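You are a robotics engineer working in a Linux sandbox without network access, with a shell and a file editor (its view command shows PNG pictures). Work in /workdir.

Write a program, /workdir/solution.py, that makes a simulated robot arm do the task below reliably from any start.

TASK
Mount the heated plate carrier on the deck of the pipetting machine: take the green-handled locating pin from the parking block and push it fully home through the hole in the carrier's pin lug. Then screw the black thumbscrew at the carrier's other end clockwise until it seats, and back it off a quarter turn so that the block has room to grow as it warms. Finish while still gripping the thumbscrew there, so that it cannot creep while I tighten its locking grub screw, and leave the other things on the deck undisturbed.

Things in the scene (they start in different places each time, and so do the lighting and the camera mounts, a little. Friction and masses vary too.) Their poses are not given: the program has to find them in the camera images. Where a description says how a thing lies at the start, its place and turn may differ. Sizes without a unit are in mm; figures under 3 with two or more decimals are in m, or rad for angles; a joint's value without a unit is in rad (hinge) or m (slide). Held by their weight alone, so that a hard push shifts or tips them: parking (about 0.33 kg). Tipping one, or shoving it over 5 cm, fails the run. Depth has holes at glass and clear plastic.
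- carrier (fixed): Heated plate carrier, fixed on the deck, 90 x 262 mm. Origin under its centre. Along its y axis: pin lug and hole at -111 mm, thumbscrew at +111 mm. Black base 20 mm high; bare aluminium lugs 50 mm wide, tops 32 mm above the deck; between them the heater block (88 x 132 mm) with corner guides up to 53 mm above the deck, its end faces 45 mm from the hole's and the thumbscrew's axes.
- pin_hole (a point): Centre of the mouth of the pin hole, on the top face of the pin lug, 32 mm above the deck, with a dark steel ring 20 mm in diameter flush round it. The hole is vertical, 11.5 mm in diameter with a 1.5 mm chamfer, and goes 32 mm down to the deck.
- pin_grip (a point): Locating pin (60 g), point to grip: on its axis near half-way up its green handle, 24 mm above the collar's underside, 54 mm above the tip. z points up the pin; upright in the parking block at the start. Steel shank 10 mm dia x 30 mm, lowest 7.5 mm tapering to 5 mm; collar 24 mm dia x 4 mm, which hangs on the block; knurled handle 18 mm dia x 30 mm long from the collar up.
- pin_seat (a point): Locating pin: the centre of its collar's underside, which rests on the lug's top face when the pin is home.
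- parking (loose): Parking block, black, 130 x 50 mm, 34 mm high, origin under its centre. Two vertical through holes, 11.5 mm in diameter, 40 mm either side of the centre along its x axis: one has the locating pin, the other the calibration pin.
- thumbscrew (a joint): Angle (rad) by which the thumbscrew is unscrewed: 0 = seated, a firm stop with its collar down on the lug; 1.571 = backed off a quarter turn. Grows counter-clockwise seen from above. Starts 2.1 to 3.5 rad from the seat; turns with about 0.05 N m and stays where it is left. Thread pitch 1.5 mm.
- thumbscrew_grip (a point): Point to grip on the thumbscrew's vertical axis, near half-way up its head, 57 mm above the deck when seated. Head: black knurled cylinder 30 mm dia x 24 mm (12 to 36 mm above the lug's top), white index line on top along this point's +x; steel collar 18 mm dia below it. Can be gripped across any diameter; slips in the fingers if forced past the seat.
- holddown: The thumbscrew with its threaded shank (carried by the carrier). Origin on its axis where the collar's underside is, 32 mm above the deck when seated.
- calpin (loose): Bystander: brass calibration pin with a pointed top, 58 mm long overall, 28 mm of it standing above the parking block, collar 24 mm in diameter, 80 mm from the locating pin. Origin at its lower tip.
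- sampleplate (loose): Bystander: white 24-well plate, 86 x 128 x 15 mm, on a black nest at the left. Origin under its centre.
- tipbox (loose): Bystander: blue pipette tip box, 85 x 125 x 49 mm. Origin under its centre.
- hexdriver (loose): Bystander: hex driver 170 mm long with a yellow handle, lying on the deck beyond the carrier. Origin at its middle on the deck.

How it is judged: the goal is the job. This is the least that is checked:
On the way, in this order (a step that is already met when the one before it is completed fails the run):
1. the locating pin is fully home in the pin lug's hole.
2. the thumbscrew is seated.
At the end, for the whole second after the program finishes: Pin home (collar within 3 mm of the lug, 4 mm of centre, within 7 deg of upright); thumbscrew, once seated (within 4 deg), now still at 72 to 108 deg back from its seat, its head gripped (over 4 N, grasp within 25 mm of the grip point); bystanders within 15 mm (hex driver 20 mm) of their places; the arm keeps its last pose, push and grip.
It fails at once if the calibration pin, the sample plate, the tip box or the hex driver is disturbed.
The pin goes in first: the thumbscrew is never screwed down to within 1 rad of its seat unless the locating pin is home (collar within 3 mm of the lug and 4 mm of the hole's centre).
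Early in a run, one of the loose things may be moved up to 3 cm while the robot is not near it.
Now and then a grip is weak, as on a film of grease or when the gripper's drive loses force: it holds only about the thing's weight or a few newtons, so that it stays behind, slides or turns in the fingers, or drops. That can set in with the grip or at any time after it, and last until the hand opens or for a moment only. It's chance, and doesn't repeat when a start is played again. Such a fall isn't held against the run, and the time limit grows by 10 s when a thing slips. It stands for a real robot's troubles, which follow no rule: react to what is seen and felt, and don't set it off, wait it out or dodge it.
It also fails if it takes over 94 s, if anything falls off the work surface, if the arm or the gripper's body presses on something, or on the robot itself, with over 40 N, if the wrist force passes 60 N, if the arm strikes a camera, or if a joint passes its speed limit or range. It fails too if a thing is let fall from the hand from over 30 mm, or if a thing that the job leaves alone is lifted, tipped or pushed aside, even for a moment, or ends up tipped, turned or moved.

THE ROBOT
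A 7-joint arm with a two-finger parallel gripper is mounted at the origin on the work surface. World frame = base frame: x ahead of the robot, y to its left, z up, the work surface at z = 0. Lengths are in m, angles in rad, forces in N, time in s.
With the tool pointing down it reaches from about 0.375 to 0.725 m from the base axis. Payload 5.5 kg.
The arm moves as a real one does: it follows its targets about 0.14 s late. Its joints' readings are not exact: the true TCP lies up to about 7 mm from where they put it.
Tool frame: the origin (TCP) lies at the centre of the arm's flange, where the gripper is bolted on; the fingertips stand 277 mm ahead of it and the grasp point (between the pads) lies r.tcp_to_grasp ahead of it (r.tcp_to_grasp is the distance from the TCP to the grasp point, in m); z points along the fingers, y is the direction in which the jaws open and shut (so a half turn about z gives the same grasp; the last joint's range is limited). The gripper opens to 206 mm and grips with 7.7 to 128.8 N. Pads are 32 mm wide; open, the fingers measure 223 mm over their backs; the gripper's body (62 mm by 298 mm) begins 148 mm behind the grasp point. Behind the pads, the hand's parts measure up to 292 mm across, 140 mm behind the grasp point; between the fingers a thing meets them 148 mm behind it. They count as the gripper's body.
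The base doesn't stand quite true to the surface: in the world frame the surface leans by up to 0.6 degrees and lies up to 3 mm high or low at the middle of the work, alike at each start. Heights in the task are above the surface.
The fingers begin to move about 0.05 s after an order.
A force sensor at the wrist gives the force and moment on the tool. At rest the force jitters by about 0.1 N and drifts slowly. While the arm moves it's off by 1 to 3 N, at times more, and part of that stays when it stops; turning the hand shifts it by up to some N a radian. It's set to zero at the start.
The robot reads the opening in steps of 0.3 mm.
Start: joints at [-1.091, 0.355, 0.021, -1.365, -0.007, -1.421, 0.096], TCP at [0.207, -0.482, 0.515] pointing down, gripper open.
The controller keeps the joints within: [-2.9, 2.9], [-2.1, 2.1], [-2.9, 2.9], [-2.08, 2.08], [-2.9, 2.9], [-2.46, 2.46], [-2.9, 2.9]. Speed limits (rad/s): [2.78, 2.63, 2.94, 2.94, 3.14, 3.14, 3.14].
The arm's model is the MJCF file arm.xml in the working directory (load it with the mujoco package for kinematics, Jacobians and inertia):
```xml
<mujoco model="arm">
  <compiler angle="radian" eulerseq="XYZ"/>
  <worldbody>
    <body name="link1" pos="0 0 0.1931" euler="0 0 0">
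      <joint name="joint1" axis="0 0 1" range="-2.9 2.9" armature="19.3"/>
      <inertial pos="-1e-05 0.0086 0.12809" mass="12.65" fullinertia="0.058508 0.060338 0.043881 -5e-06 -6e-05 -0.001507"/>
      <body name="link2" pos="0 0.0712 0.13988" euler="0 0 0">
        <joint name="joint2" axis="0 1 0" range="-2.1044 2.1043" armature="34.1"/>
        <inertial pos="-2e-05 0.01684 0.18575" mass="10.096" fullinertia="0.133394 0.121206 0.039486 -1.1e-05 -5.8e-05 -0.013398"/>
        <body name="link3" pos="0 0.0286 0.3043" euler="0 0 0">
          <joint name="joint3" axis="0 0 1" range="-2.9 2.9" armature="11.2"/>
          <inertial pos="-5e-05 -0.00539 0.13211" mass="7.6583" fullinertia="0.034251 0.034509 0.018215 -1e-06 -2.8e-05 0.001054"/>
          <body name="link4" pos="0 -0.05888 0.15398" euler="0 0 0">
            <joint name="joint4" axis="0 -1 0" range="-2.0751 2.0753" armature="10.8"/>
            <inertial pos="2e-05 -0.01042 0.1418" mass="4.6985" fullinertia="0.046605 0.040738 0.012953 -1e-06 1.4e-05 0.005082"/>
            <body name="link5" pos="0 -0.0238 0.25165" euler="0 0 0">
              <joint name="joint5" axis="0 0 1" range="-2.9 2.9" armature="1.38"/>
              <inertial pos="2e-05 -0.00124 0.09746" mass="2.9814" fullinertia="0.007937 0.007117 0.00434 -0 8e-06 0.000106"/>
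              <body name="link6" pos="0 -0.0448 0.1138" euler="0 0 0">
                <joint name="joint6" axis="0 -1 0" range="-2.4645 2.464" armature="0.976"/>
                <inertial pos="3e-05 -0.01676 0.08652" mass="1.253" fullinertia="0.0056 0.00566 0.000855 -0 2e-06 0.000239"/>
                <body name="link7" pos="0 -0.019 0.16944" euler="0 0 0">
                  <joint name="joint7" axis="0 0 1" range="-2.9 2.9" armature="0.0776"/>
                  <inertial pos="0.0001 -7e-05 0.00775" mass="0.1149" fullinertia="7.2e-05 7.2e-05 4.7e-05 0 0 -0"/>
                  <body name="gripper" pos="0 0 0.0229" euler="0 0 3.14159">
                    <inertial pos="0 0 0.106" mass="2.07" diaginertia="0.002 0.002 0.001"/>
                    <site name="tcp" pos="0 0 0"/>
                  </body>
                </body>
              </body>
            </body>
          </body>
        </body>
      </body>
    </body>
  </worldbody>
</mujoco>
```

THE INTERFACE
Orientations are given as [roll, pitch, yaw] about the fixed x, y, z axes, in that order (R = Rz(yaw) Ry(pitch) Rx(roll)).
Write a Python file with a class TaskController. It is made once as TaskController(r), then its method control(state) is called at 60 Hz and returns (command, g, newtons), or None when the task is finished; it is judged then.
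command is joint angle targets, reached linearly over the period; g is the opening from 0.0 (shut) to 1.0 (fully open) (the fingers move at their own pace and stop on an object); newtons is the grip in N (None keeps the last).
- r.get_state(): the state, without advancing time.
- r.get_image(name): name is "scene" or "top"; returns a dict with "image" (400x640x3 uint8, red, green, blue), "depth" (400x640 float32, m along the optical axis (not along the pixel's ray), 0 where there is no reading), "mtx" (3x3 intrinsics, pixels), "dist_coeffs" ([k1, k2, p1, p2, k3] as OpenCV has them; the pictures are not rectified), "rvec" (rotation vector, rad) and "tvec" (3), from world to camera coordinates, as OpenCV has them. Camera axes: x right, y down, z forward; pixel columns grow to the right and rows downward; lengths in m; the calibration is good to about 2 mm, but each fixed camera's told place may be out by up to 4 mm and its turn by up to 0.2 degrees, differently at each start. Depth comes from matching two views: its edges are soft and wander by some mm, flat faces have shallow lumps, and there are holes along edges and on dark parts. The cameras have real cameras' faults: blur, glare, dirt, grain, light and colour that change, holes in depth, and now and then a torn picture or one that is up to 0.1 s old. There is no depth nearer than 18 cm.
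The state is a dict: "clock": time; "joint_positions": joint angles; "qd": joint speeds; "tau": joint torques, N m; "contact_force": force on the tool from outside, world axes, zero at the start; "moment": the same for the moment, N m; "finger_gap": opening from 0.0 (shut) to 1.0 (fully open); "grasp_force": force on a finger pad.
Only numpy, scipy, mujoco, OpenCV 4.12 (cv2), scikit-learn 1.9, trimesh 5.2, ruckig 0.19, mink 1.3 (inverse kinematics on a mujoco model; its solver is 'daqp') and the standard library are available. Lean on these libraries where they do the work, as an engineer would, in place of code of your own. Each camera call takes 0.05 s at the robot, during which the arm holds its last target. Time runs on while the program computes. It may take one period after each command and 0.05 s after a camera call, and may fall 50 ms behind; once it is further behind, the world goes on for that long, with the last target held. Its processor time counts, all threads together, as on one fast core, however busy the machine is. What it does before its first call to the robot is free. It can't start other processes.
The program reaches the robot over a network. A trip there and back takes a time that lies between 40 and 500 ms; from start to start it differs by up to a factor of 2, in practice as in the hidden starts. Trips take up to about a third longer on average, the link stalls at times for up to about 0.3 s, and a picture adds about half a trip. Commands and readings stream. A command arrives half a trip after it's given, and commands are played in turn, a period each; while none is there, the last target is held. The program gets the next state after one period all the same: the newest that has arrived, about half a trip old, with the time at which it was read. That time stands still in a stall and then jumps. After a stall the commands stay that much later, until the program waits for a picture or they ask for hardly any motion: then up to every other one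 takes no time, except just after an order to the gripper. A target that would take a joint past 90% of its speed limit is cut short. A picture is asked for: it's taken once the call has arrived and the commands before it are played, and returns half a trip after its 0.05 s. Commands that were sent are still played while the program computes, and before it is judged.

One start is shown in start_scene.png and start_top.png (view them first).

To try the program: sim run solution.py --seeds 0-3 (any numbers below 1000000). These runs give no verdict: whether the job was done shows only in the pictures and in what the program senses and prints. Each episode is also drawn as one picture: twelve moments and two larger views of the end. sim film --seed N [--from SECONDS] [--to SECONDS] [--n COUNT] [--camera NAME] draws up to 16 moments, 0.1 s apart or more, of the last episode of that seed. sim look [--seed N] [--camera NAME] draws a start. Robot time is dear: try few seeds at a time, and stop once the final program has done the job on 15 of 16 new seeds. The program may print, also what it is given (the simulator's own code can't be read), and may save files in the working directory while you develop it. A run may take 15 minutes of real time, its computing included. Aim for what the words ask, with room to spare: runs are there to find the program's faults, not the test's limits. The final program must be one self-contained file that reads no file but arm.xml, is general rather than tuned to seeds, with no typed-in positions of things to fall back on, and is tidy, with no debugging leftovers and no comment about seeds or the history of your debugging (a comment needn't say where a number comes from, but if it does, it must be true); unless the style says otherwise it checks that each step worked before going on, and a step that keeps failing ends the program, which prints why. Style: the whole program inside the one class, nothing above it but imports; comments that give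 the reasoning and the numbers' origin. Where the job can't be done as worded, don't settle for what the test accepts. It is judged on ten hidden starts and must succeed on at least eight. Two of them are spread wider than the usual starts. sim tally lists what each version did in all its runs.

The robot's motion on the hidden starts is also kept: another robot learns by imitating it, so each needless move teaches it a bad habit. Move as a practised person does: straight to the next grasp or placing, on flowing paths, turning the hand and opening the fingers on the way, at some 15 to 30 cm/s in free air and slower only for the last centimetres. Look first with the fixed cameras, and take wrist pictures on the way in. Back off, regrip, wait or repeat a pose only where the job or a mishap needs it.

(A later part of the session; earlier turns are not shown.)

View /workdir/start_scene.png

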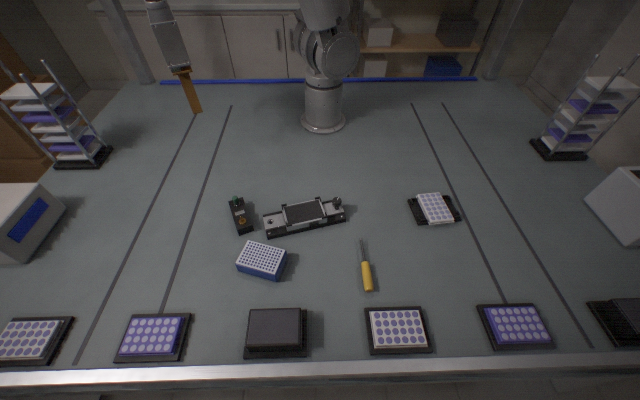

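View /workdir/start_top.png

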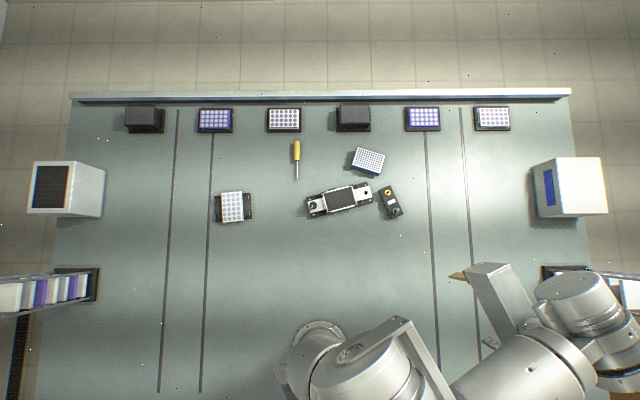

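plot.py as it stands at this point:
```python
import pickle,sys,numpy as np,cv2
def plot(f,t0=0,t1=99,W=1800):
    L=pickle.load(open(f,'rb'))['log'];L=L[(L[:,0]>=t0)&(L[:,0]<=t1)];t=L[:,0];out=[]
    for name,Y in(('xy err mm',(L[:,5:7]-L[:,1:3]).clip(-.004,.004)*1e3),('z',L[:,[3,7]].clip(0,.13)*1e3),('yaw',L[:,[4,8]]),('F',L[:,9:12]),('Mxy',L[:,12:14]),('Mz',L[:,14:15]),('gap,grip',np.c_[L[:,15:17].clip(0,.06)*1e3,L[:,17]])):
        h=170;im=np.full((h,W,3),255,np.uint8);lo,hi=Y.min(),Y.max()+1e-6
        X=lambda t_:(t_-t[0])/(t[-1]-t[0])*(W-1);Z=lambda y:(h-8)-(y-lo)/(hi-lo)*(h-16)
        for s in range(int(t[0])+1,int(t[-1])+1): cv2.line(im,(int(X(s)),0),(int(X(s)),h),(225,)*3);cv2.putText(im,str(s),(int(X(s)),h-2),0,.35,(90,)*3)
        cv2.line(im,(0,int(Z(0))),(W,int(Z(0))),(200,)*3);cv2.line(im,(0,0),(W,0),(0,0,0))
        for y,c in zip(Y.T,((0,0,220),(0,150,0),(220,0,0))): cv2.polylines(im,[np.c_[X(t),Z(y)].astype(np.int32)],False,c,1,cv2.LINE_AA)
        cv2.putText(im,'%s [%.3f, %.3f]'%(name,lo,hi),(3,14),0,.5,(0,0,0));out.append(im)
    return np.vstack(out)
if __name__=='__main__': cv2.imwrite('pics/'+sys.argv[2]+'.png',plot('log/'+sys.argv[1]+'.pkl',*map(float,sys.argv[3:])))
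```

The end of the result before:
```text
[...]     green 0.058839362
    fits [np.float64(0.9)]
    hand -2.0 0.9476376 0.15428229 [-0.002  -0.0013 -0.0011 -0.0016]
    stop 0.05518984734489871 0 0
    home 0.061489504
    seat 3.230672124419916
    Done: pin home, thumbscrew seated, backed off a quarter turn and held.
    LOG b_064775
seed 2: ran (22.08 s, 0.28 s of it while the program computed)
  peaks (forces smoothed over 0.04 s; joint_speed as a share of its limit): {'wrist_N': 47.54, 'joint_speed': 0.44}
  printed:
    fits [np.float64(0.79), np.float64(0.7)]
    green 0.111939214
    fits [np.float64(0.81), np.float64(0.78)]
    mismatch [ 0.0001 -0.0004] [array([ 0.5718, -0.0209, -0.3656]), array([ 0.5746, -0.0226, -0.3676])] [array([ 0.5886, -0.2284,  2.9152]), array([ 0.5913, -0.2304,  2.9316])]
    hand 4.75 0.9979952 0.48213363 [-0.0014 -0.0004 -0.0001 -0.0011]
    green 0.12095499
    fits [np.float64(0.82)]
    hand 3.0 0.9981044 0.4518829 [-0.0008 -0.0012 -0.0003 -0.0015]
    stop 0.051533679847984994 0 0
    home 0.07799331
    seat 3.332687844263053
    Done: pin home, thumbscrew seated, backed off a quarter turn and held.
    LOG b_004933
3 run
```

```bash
cd /workdir; python plot.py b_026389 p0 2; python plot.py b_064775 p1 2;python plot.py b_004933 p2 2
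```

View /workdir/pics/p0.png

View /workdir/pics/p1.png

View /workdir/pics/p2.png

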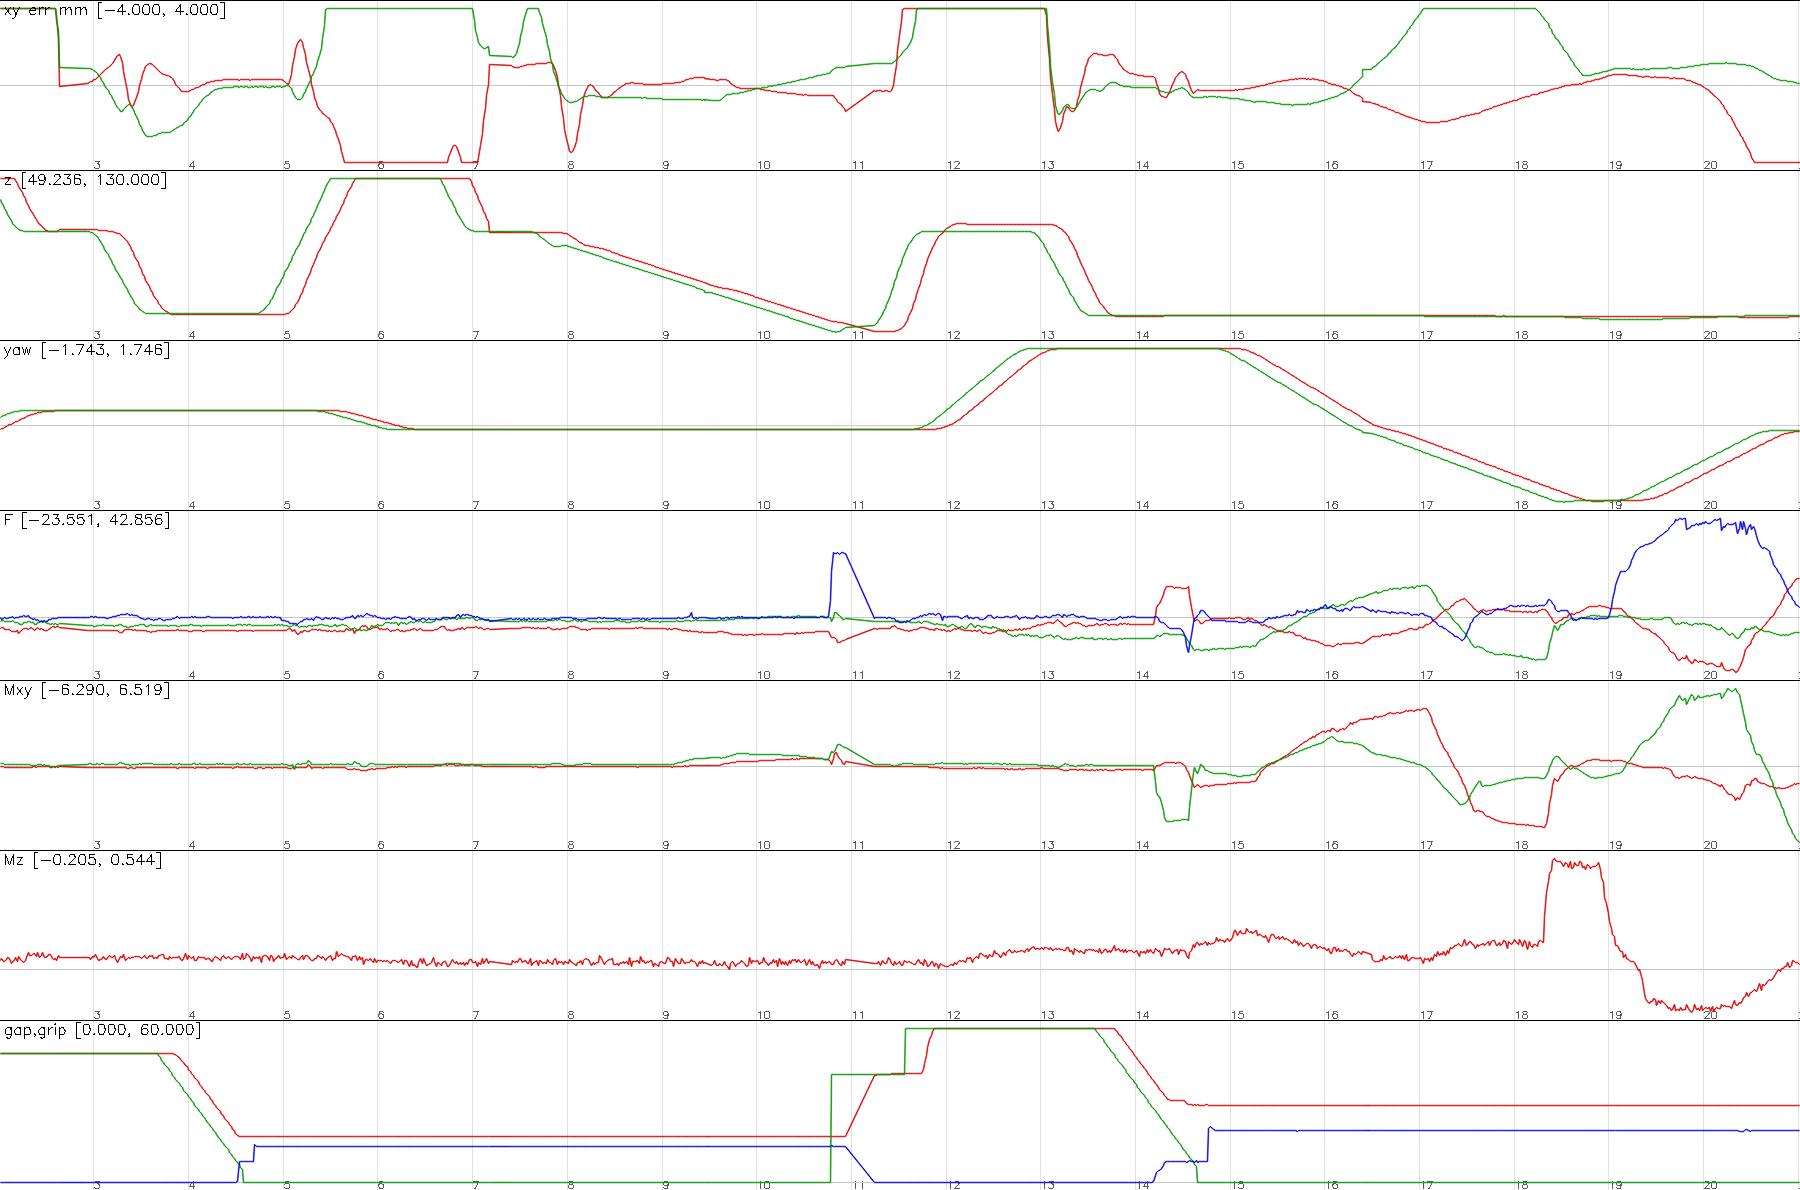

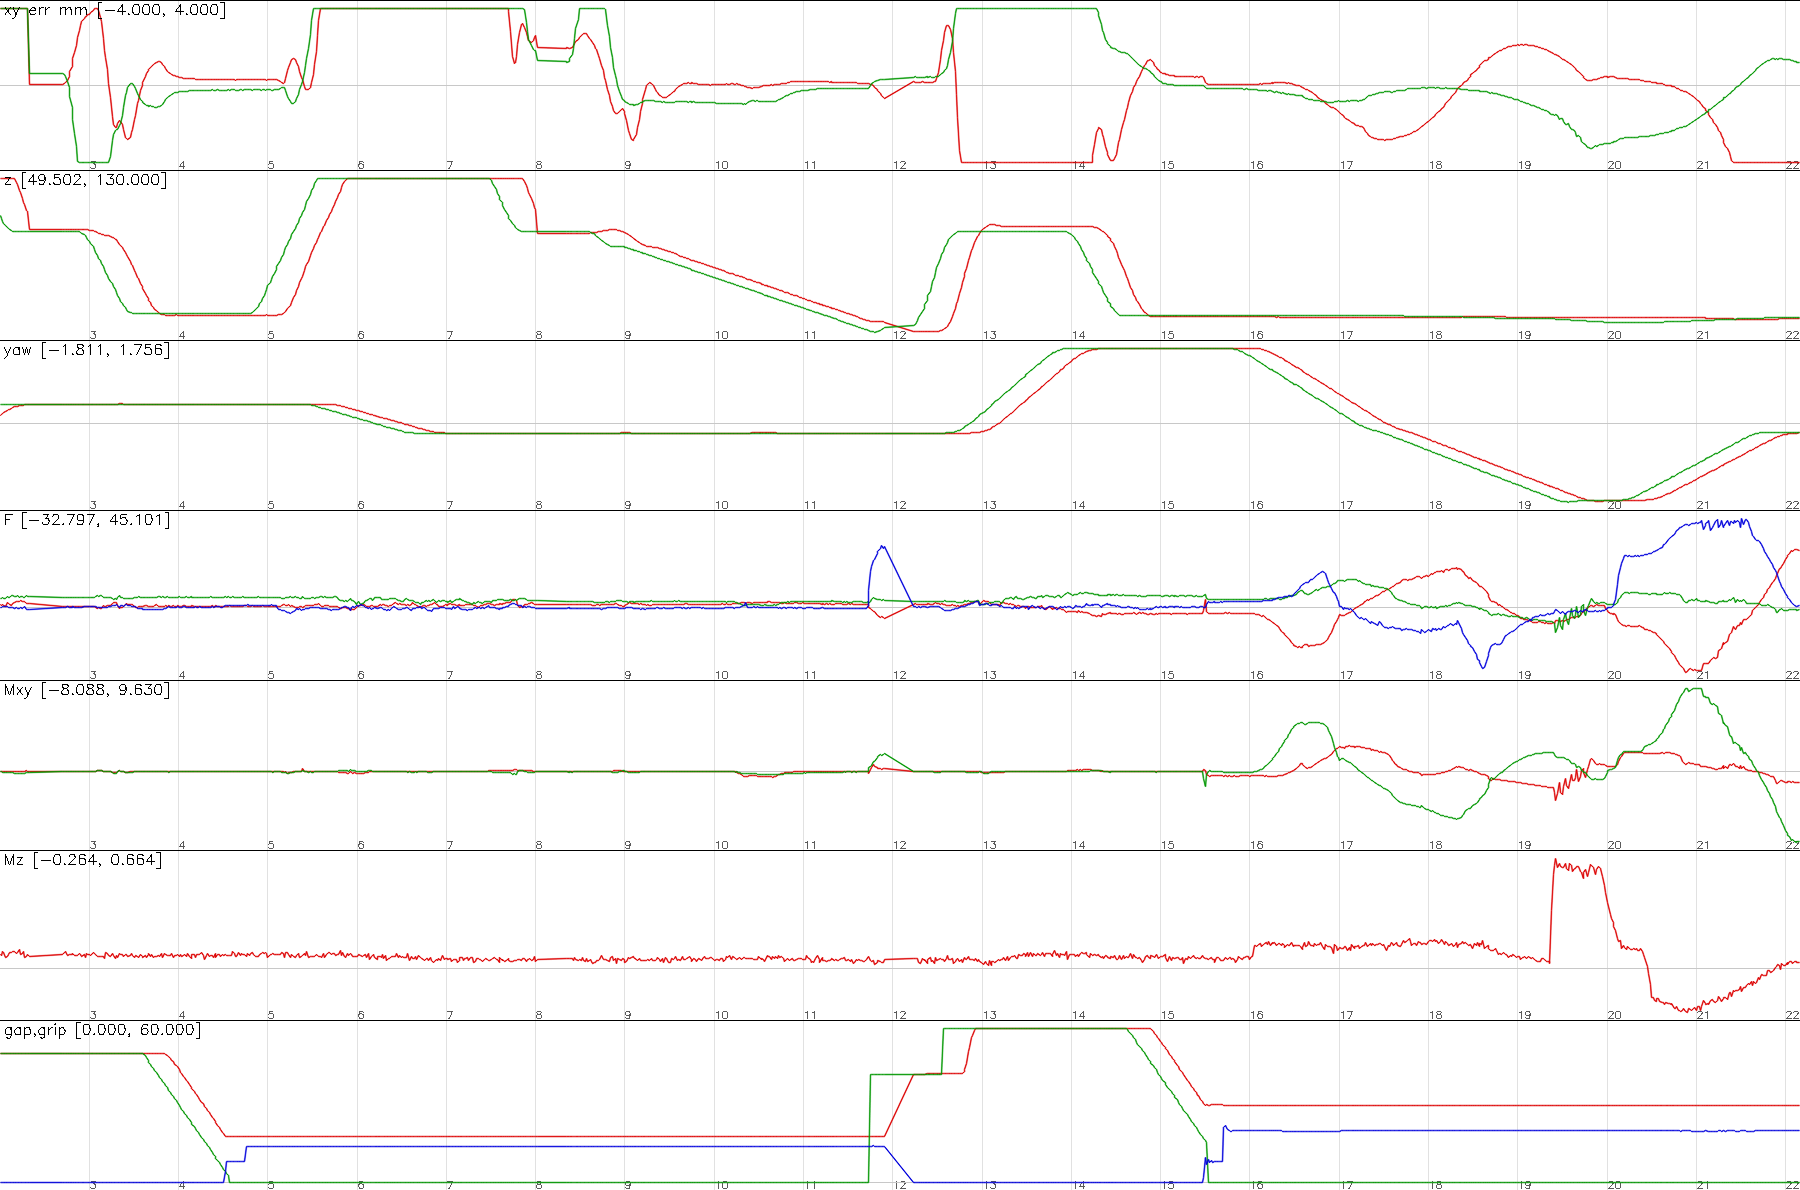

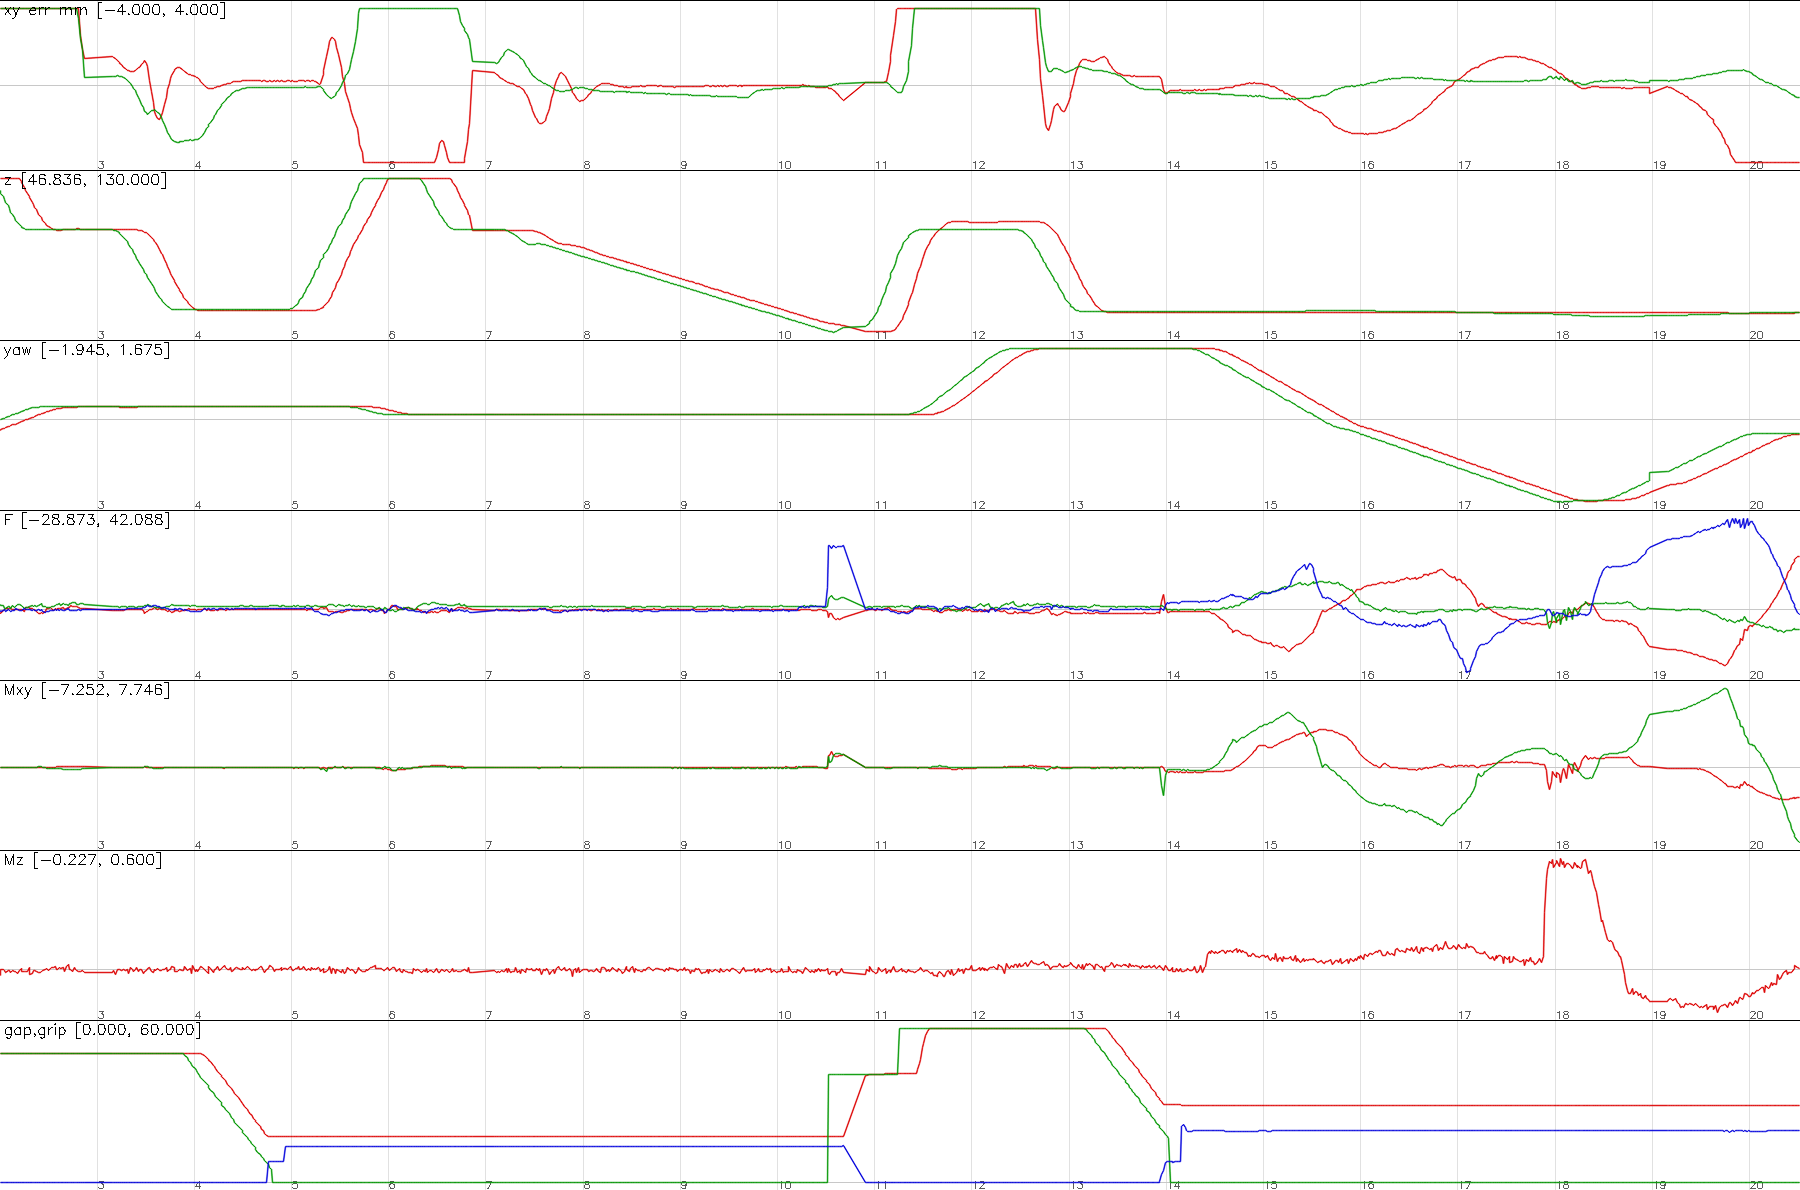

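```bash
cd /workdir; cat > an.py <<'E'
import pickle,sys,numpy as np
np.set_printoptions(precision=1,suppress=True,linewidth=200)
for n in sys.argv[1:]:
    L=pickle.load(open('log/'+n+'.pkl','rb'))['log'];i0=np.argmax((L[:,17]>14.5)&(L[:,15]>.028));S=L[i0:];k=S[:,14].argmax()
    while S[k,14]>S[:,14].max()-.25:k-=1
    k2=S[:,4].argmin();p0=S[0,1:3];z=L[i0-70,12:14]
    for nm,A in(('down',S[:k]),('back',S[k2+20:])):
        c,s=np.cos(A[:,4]),np.sin(A[:,4]);o=c*0;F=np.c_[-(A[:,13]-z[1]),A[:,12]-z[0]]/.2654
        M=np.r_[np.c_[o+1,o,-c,s,F[:,0]],np.c_[o,o+1,-s,-c,F[:,1]]];b=np.r_[A[:,1]-p0[0],A[:,2]-p0[1]]*1e3
        w=np.linalg.lstsq(M,b,rcond=None)[0];print(n,nm,'c',w[:2],'e',w[2:4],'compl %.3f'%w[4],'rms %.2f'%(M@w-b).std())
    if len(sys.argv)==2:
      for r in S[::8]: print('%.2f yaw %.2f'%(r[0],r[4]),(r[1:3]-p0)*1e3,(r[5:7]-p0)*1e3,'z',r[[3,7]]*1e3,'F',np.r_[-(r[13]-z[1])/.2654,(r[12]-z[0])/.2654,r[11]],'Mz %.2f'%r[14])
E
python an.py a_026389 b_026389 b_064775 b_004933;python an.py b_064775
```

```text
a_026389 down c [0.5 1.3] e [0.8 0.5] compl 0.055 rms 0.11
a_026389 back c [1.6 2. ] e [-3.5  0.7] compl -0.034 rms 0.43
b_026389 down c [0.1 0.4] e [ 0.5 -0.2] compl -0.026 rms 0.04
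b_026389 back c [0.  0.3] e [1.6 0. ] compl -0.029 rms 0.06
b_064775 down c [-0.2  1.5] e [ 1.5 -0. ] compl -0.019 rms 0.04
b_064775 back c [-0.1  1.5] e [2.  0.2] compl -0.022 rms 0.08
b_004933 down c [-0.1  2.1] e [ 2.1 -0. ] compl -0.020 rms 0.05
b_004933 back c [-0.2  2. ] e [2.7 0.1] compl -0.025 rms 0.04
b_064775 down c [-0.2  1.5] e [ 1.5 -0. ] compl -0.019 rms 0.04
b_064775 back c [-0.1  1.5] e [2.  0.2] compl -0.022 rms 0.08
15.71 yaw 1.76 [0. 0.] [ 0.  -0.2] z [57.4 58. ] F [ 0.2 -2.1  3. ] Mz 0.05
15.84 yaw 1.76 [-0.  0.] [ 0.  -0.2] z [57.4 58. ] F [ 0.3 -2.1  2.9] Mz 0.04
15.98 yaw 1.76 [-0.  0.] [ 0.  -0.2] z [57.4 58. ] F [ 0.2 -2.1  2.9] Mz 0.07
16.12 yaw 1.73 [-0. -0.] [ 0.  -0.3] z [57.4 58. ] F [-0.8 -1.9  2.9] Mz 0.15
16.25 yaw 1.64 [-0.1 -0. ] [ 0.  -0.3] z [57.4 58. ] F [-5.3 -2.2  3.4] Mz 0.16
16.38 yaw 1.48 [-0.2 -0. ] [-0.1 -0.4] z [57.3 58. ] F [-12.9  -1.4   5.3] Mz 0.14
16.52 yaw 1.31 [-0.3  0. ] [-0.3 -0.5] z [57.3 58. ] F [-20.6   1.    8.1] Mz 0.13
16.64 yaw 1.15 [-0.5  0.1] [-0.8 -0.6] z [57.2 58.1] F [-20.9   1.4  12.6] Mz 0.14
16.77 yaw 0.98 [-0.7  0.3] [-1.4 -0.6] z [57.1 58.1] F [-21.1   4.3  16.9] Mz 0.14
16.91 yaw 0.81 [-1.1  0.4] [-2.2 -0.5] z [57.1 58.2] F [-15.1   7.5   9.3] Mz 0.12
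17.05 yaw 0.62 [-1.4  0.5] [-3.  -0.4] z [57.2 58.2] F [-5.8 10.5 -0.9] Mz 0.12
17.18 yaw 0.46 [-1.6  0.7] [-3.6 -0.1] z [57.3 58.2] F [-2.1 10.4 -2.8] Mz 0.13
17.32 yaw 0.28 [-1.7  1. ] [-4.3  0.4] z [57.3 58.1] F [ 2.4 10.  -6.9] Mz 0.13
17.45 yaw 0.10 [-1.9  1.3] [-4.7  0.9] z [57.3 58.1] F [ 5.8  8.2 -7.2] Mz 0.15
17.58 yaw -0.05 [-1.9  1.6] [-4.7  1.2] z [57.3 58. ] F [  9.6   5.7 -10.2] Mz 0.15
17.72 yaw -0.15 [-2.   1.8] [-4.7  1.6] z [57.3 57.9] F [ 13.7   0.9 -11.4] Mz 0.17
17.85 yaw -0.24 [-2.  2.] [-4.4  1.8] z [57.2 57.8] F [ 14.8  -0.4 -12. ] Mz 0.15
17.98 yaw -0.35 [-2.   2.2] [-3.9  2. ] z [57.3 57.6] F [ 16.3  -1.4 -12.2] Mz 0.14
18.12 yaw -0.45 [-2.   2.3] [-3.4  2.1] z [57.3 57.5] F [ 18.3  -1.1 -10.6] Mz 0.15
18.25 yaw -0.56 [-2.   2.4] [-2.7  2.2] z [57.3 57.4] F [19.8  0.5 -8.4] Mz 0.14
18.38 yaw -0.67 [-1.9  2.5] [-1.8  2.3] z [57.3 57.3] F [ 19.1   1.5 -12.7] Mz 0.16
18.52 yaw -0.77 [-1.6  2.6] [-1.   2.3] z [57.5 57.2] F [ 14.3   0.1 -22.5] Mz 0.15
18.65 yaw -0.88 [-1.4  2.7] [-0.1  2.4] z [57.5 57. ] F [  8.4  -1.9 -27.4] Mz 0.13
18.78 yaw -0.98 [-1.1  2.9] [0.6 2.4] z [57.4 56.8] F [  1.3  -3.8 -19.1] Mz 0.08
18.92 yaw -1.09 [-0.9  3. ] [1.1 2.3] z [57.3 56.6] F [ -2.6  -4.4 -12.9] Mz 0.08
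19.05 yaw -1.20 [-0.7  3.1] [1.4 2.2] z [57.2 56.5] F [-5.7 -5.2 -8.6] Mz 0.06
19.18 yaw -1.30 [-0.5  3.1] [1.5 2. ] z [57.2 56.4] F [-7.4 -5.9 -5.3] Mz 0.06
19.32 yaw -1.41 [-0.3  3.2] [1.5 1.8] z [57.1 56.4] F [-8.2 -6.8 -3.6] Mz 0.04
19.44 yaw -1.51 [-0.1  3.2] [1.4 1.6] z [57.1 56.2] F [-6.1 -9.7 -1.6] Mz 0.61
19.57 yaw -1.61 [-0.   3.3] [1.1 1.2] z [57.2 55.8] F [-4.9 -5.4 -2.3] Mz 0.63
19.72 yaw -1.72 [0.1 3.5] [0.7 0.5] z [57.3 55.4] F [-0.3  0.4 -2.4] Mz 0.58
19.85 yaw -1.79 [0.2 3.5] [0.4 0.3] z [57.3 55. ] F [ 3.5  4.6 -2.1] Mz 0.61
19.98 yaw -1.78 [0.2 3.5] [0.6 0.5] z [57.3 54.7] F [ 2.3  2.7 -1.3] Mz 0.46
20.12 yaw -1.77 [0.3 3.5] [0.6 0.6] z [57.2 54.3] F [-4.9  3.  11.3] Mz 0.18
20.25 yaw -1.77 [0.3 3.3] [0.6 0.6] z [57.  54.3] F [-8.9  8.2 25.9] Mz 0.12
20.38 yaw -1.77 [0.3 3.3] [0.6 0.6] z [57.  54.4] F [-8.9  8.2 26. ] Mz 0.12
20.52 yaw -1.75 [0.3 3.3] [0.5 0.7] z [57.  54.6] F [-12.6   7.7  28. ] Mz -0.18
20.64 yaw -1.66 [0.3 3.4] [0.3 0.9] z [57.  54.7] F [-18.7   7.9  31.7] Mz -0.22
20.78 yaw -1.52 [0.2 3.3] [-0.  1.] z [57. 55.] F [-29.3   7.2  38.9] Mz -0.23
20.92 yaw -1.38 [-0.1  3.3] [-0.5  1.3] z [56.9 55.2] F [-34.9   3.6  41.4] Mz -0.24
21.05 yaw -1.23 [-0.4  3.2] [-1.3  1.5] z [56.9 55.5] F [-36.2   2.2  43. ] Mz -0.25
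21.18 yaw -1.08 [-0.7  3. ] [-2.4  1.8] z [56.7 55.7] F [-29.2   1.4  40.3] Mz -0.19
21.31 yaw -0.95 [-0.9  2.8] [-4.   2.1] z [56.5 56. ] F [-21.4   1.4  40.6] Mz -0.18
21.44 yaw -0.80 [-1.3  2.6] [-5.8  2.5] z [56.2 56.3] F [-12.7   2.1  42.9] Mz -0.13
21.58 yaw -0.65 [-1.6  2.4] [-8.   2.8] z [55.9 56.5] F [-6.4  0.5 42.7] Mz -0.09
21.71 yaw -0.51 [-1.9  2.3] [-10.5   3.2] z [56.1 56.8] F [ 1.5 -0.5 33.1] Mz -0.06
21.85 yaw -0.36 [-2.3  2. ] [-11.    3.4] z [56.2 56.9] F [12.1 -2.4 21.8] Mz -0.02
21.98 yaw -0.26 [-2.7  1.9] [-10.2   3.2] z [56.4 56.9] F [23.1 -4.3  9. ] Mz 0.02
22.12 yaw -0.22 [-3.   1.8] [-9.  3.] z [56.4 56.9] F [30.5 -4.8  0.6] Mz 0.04
```

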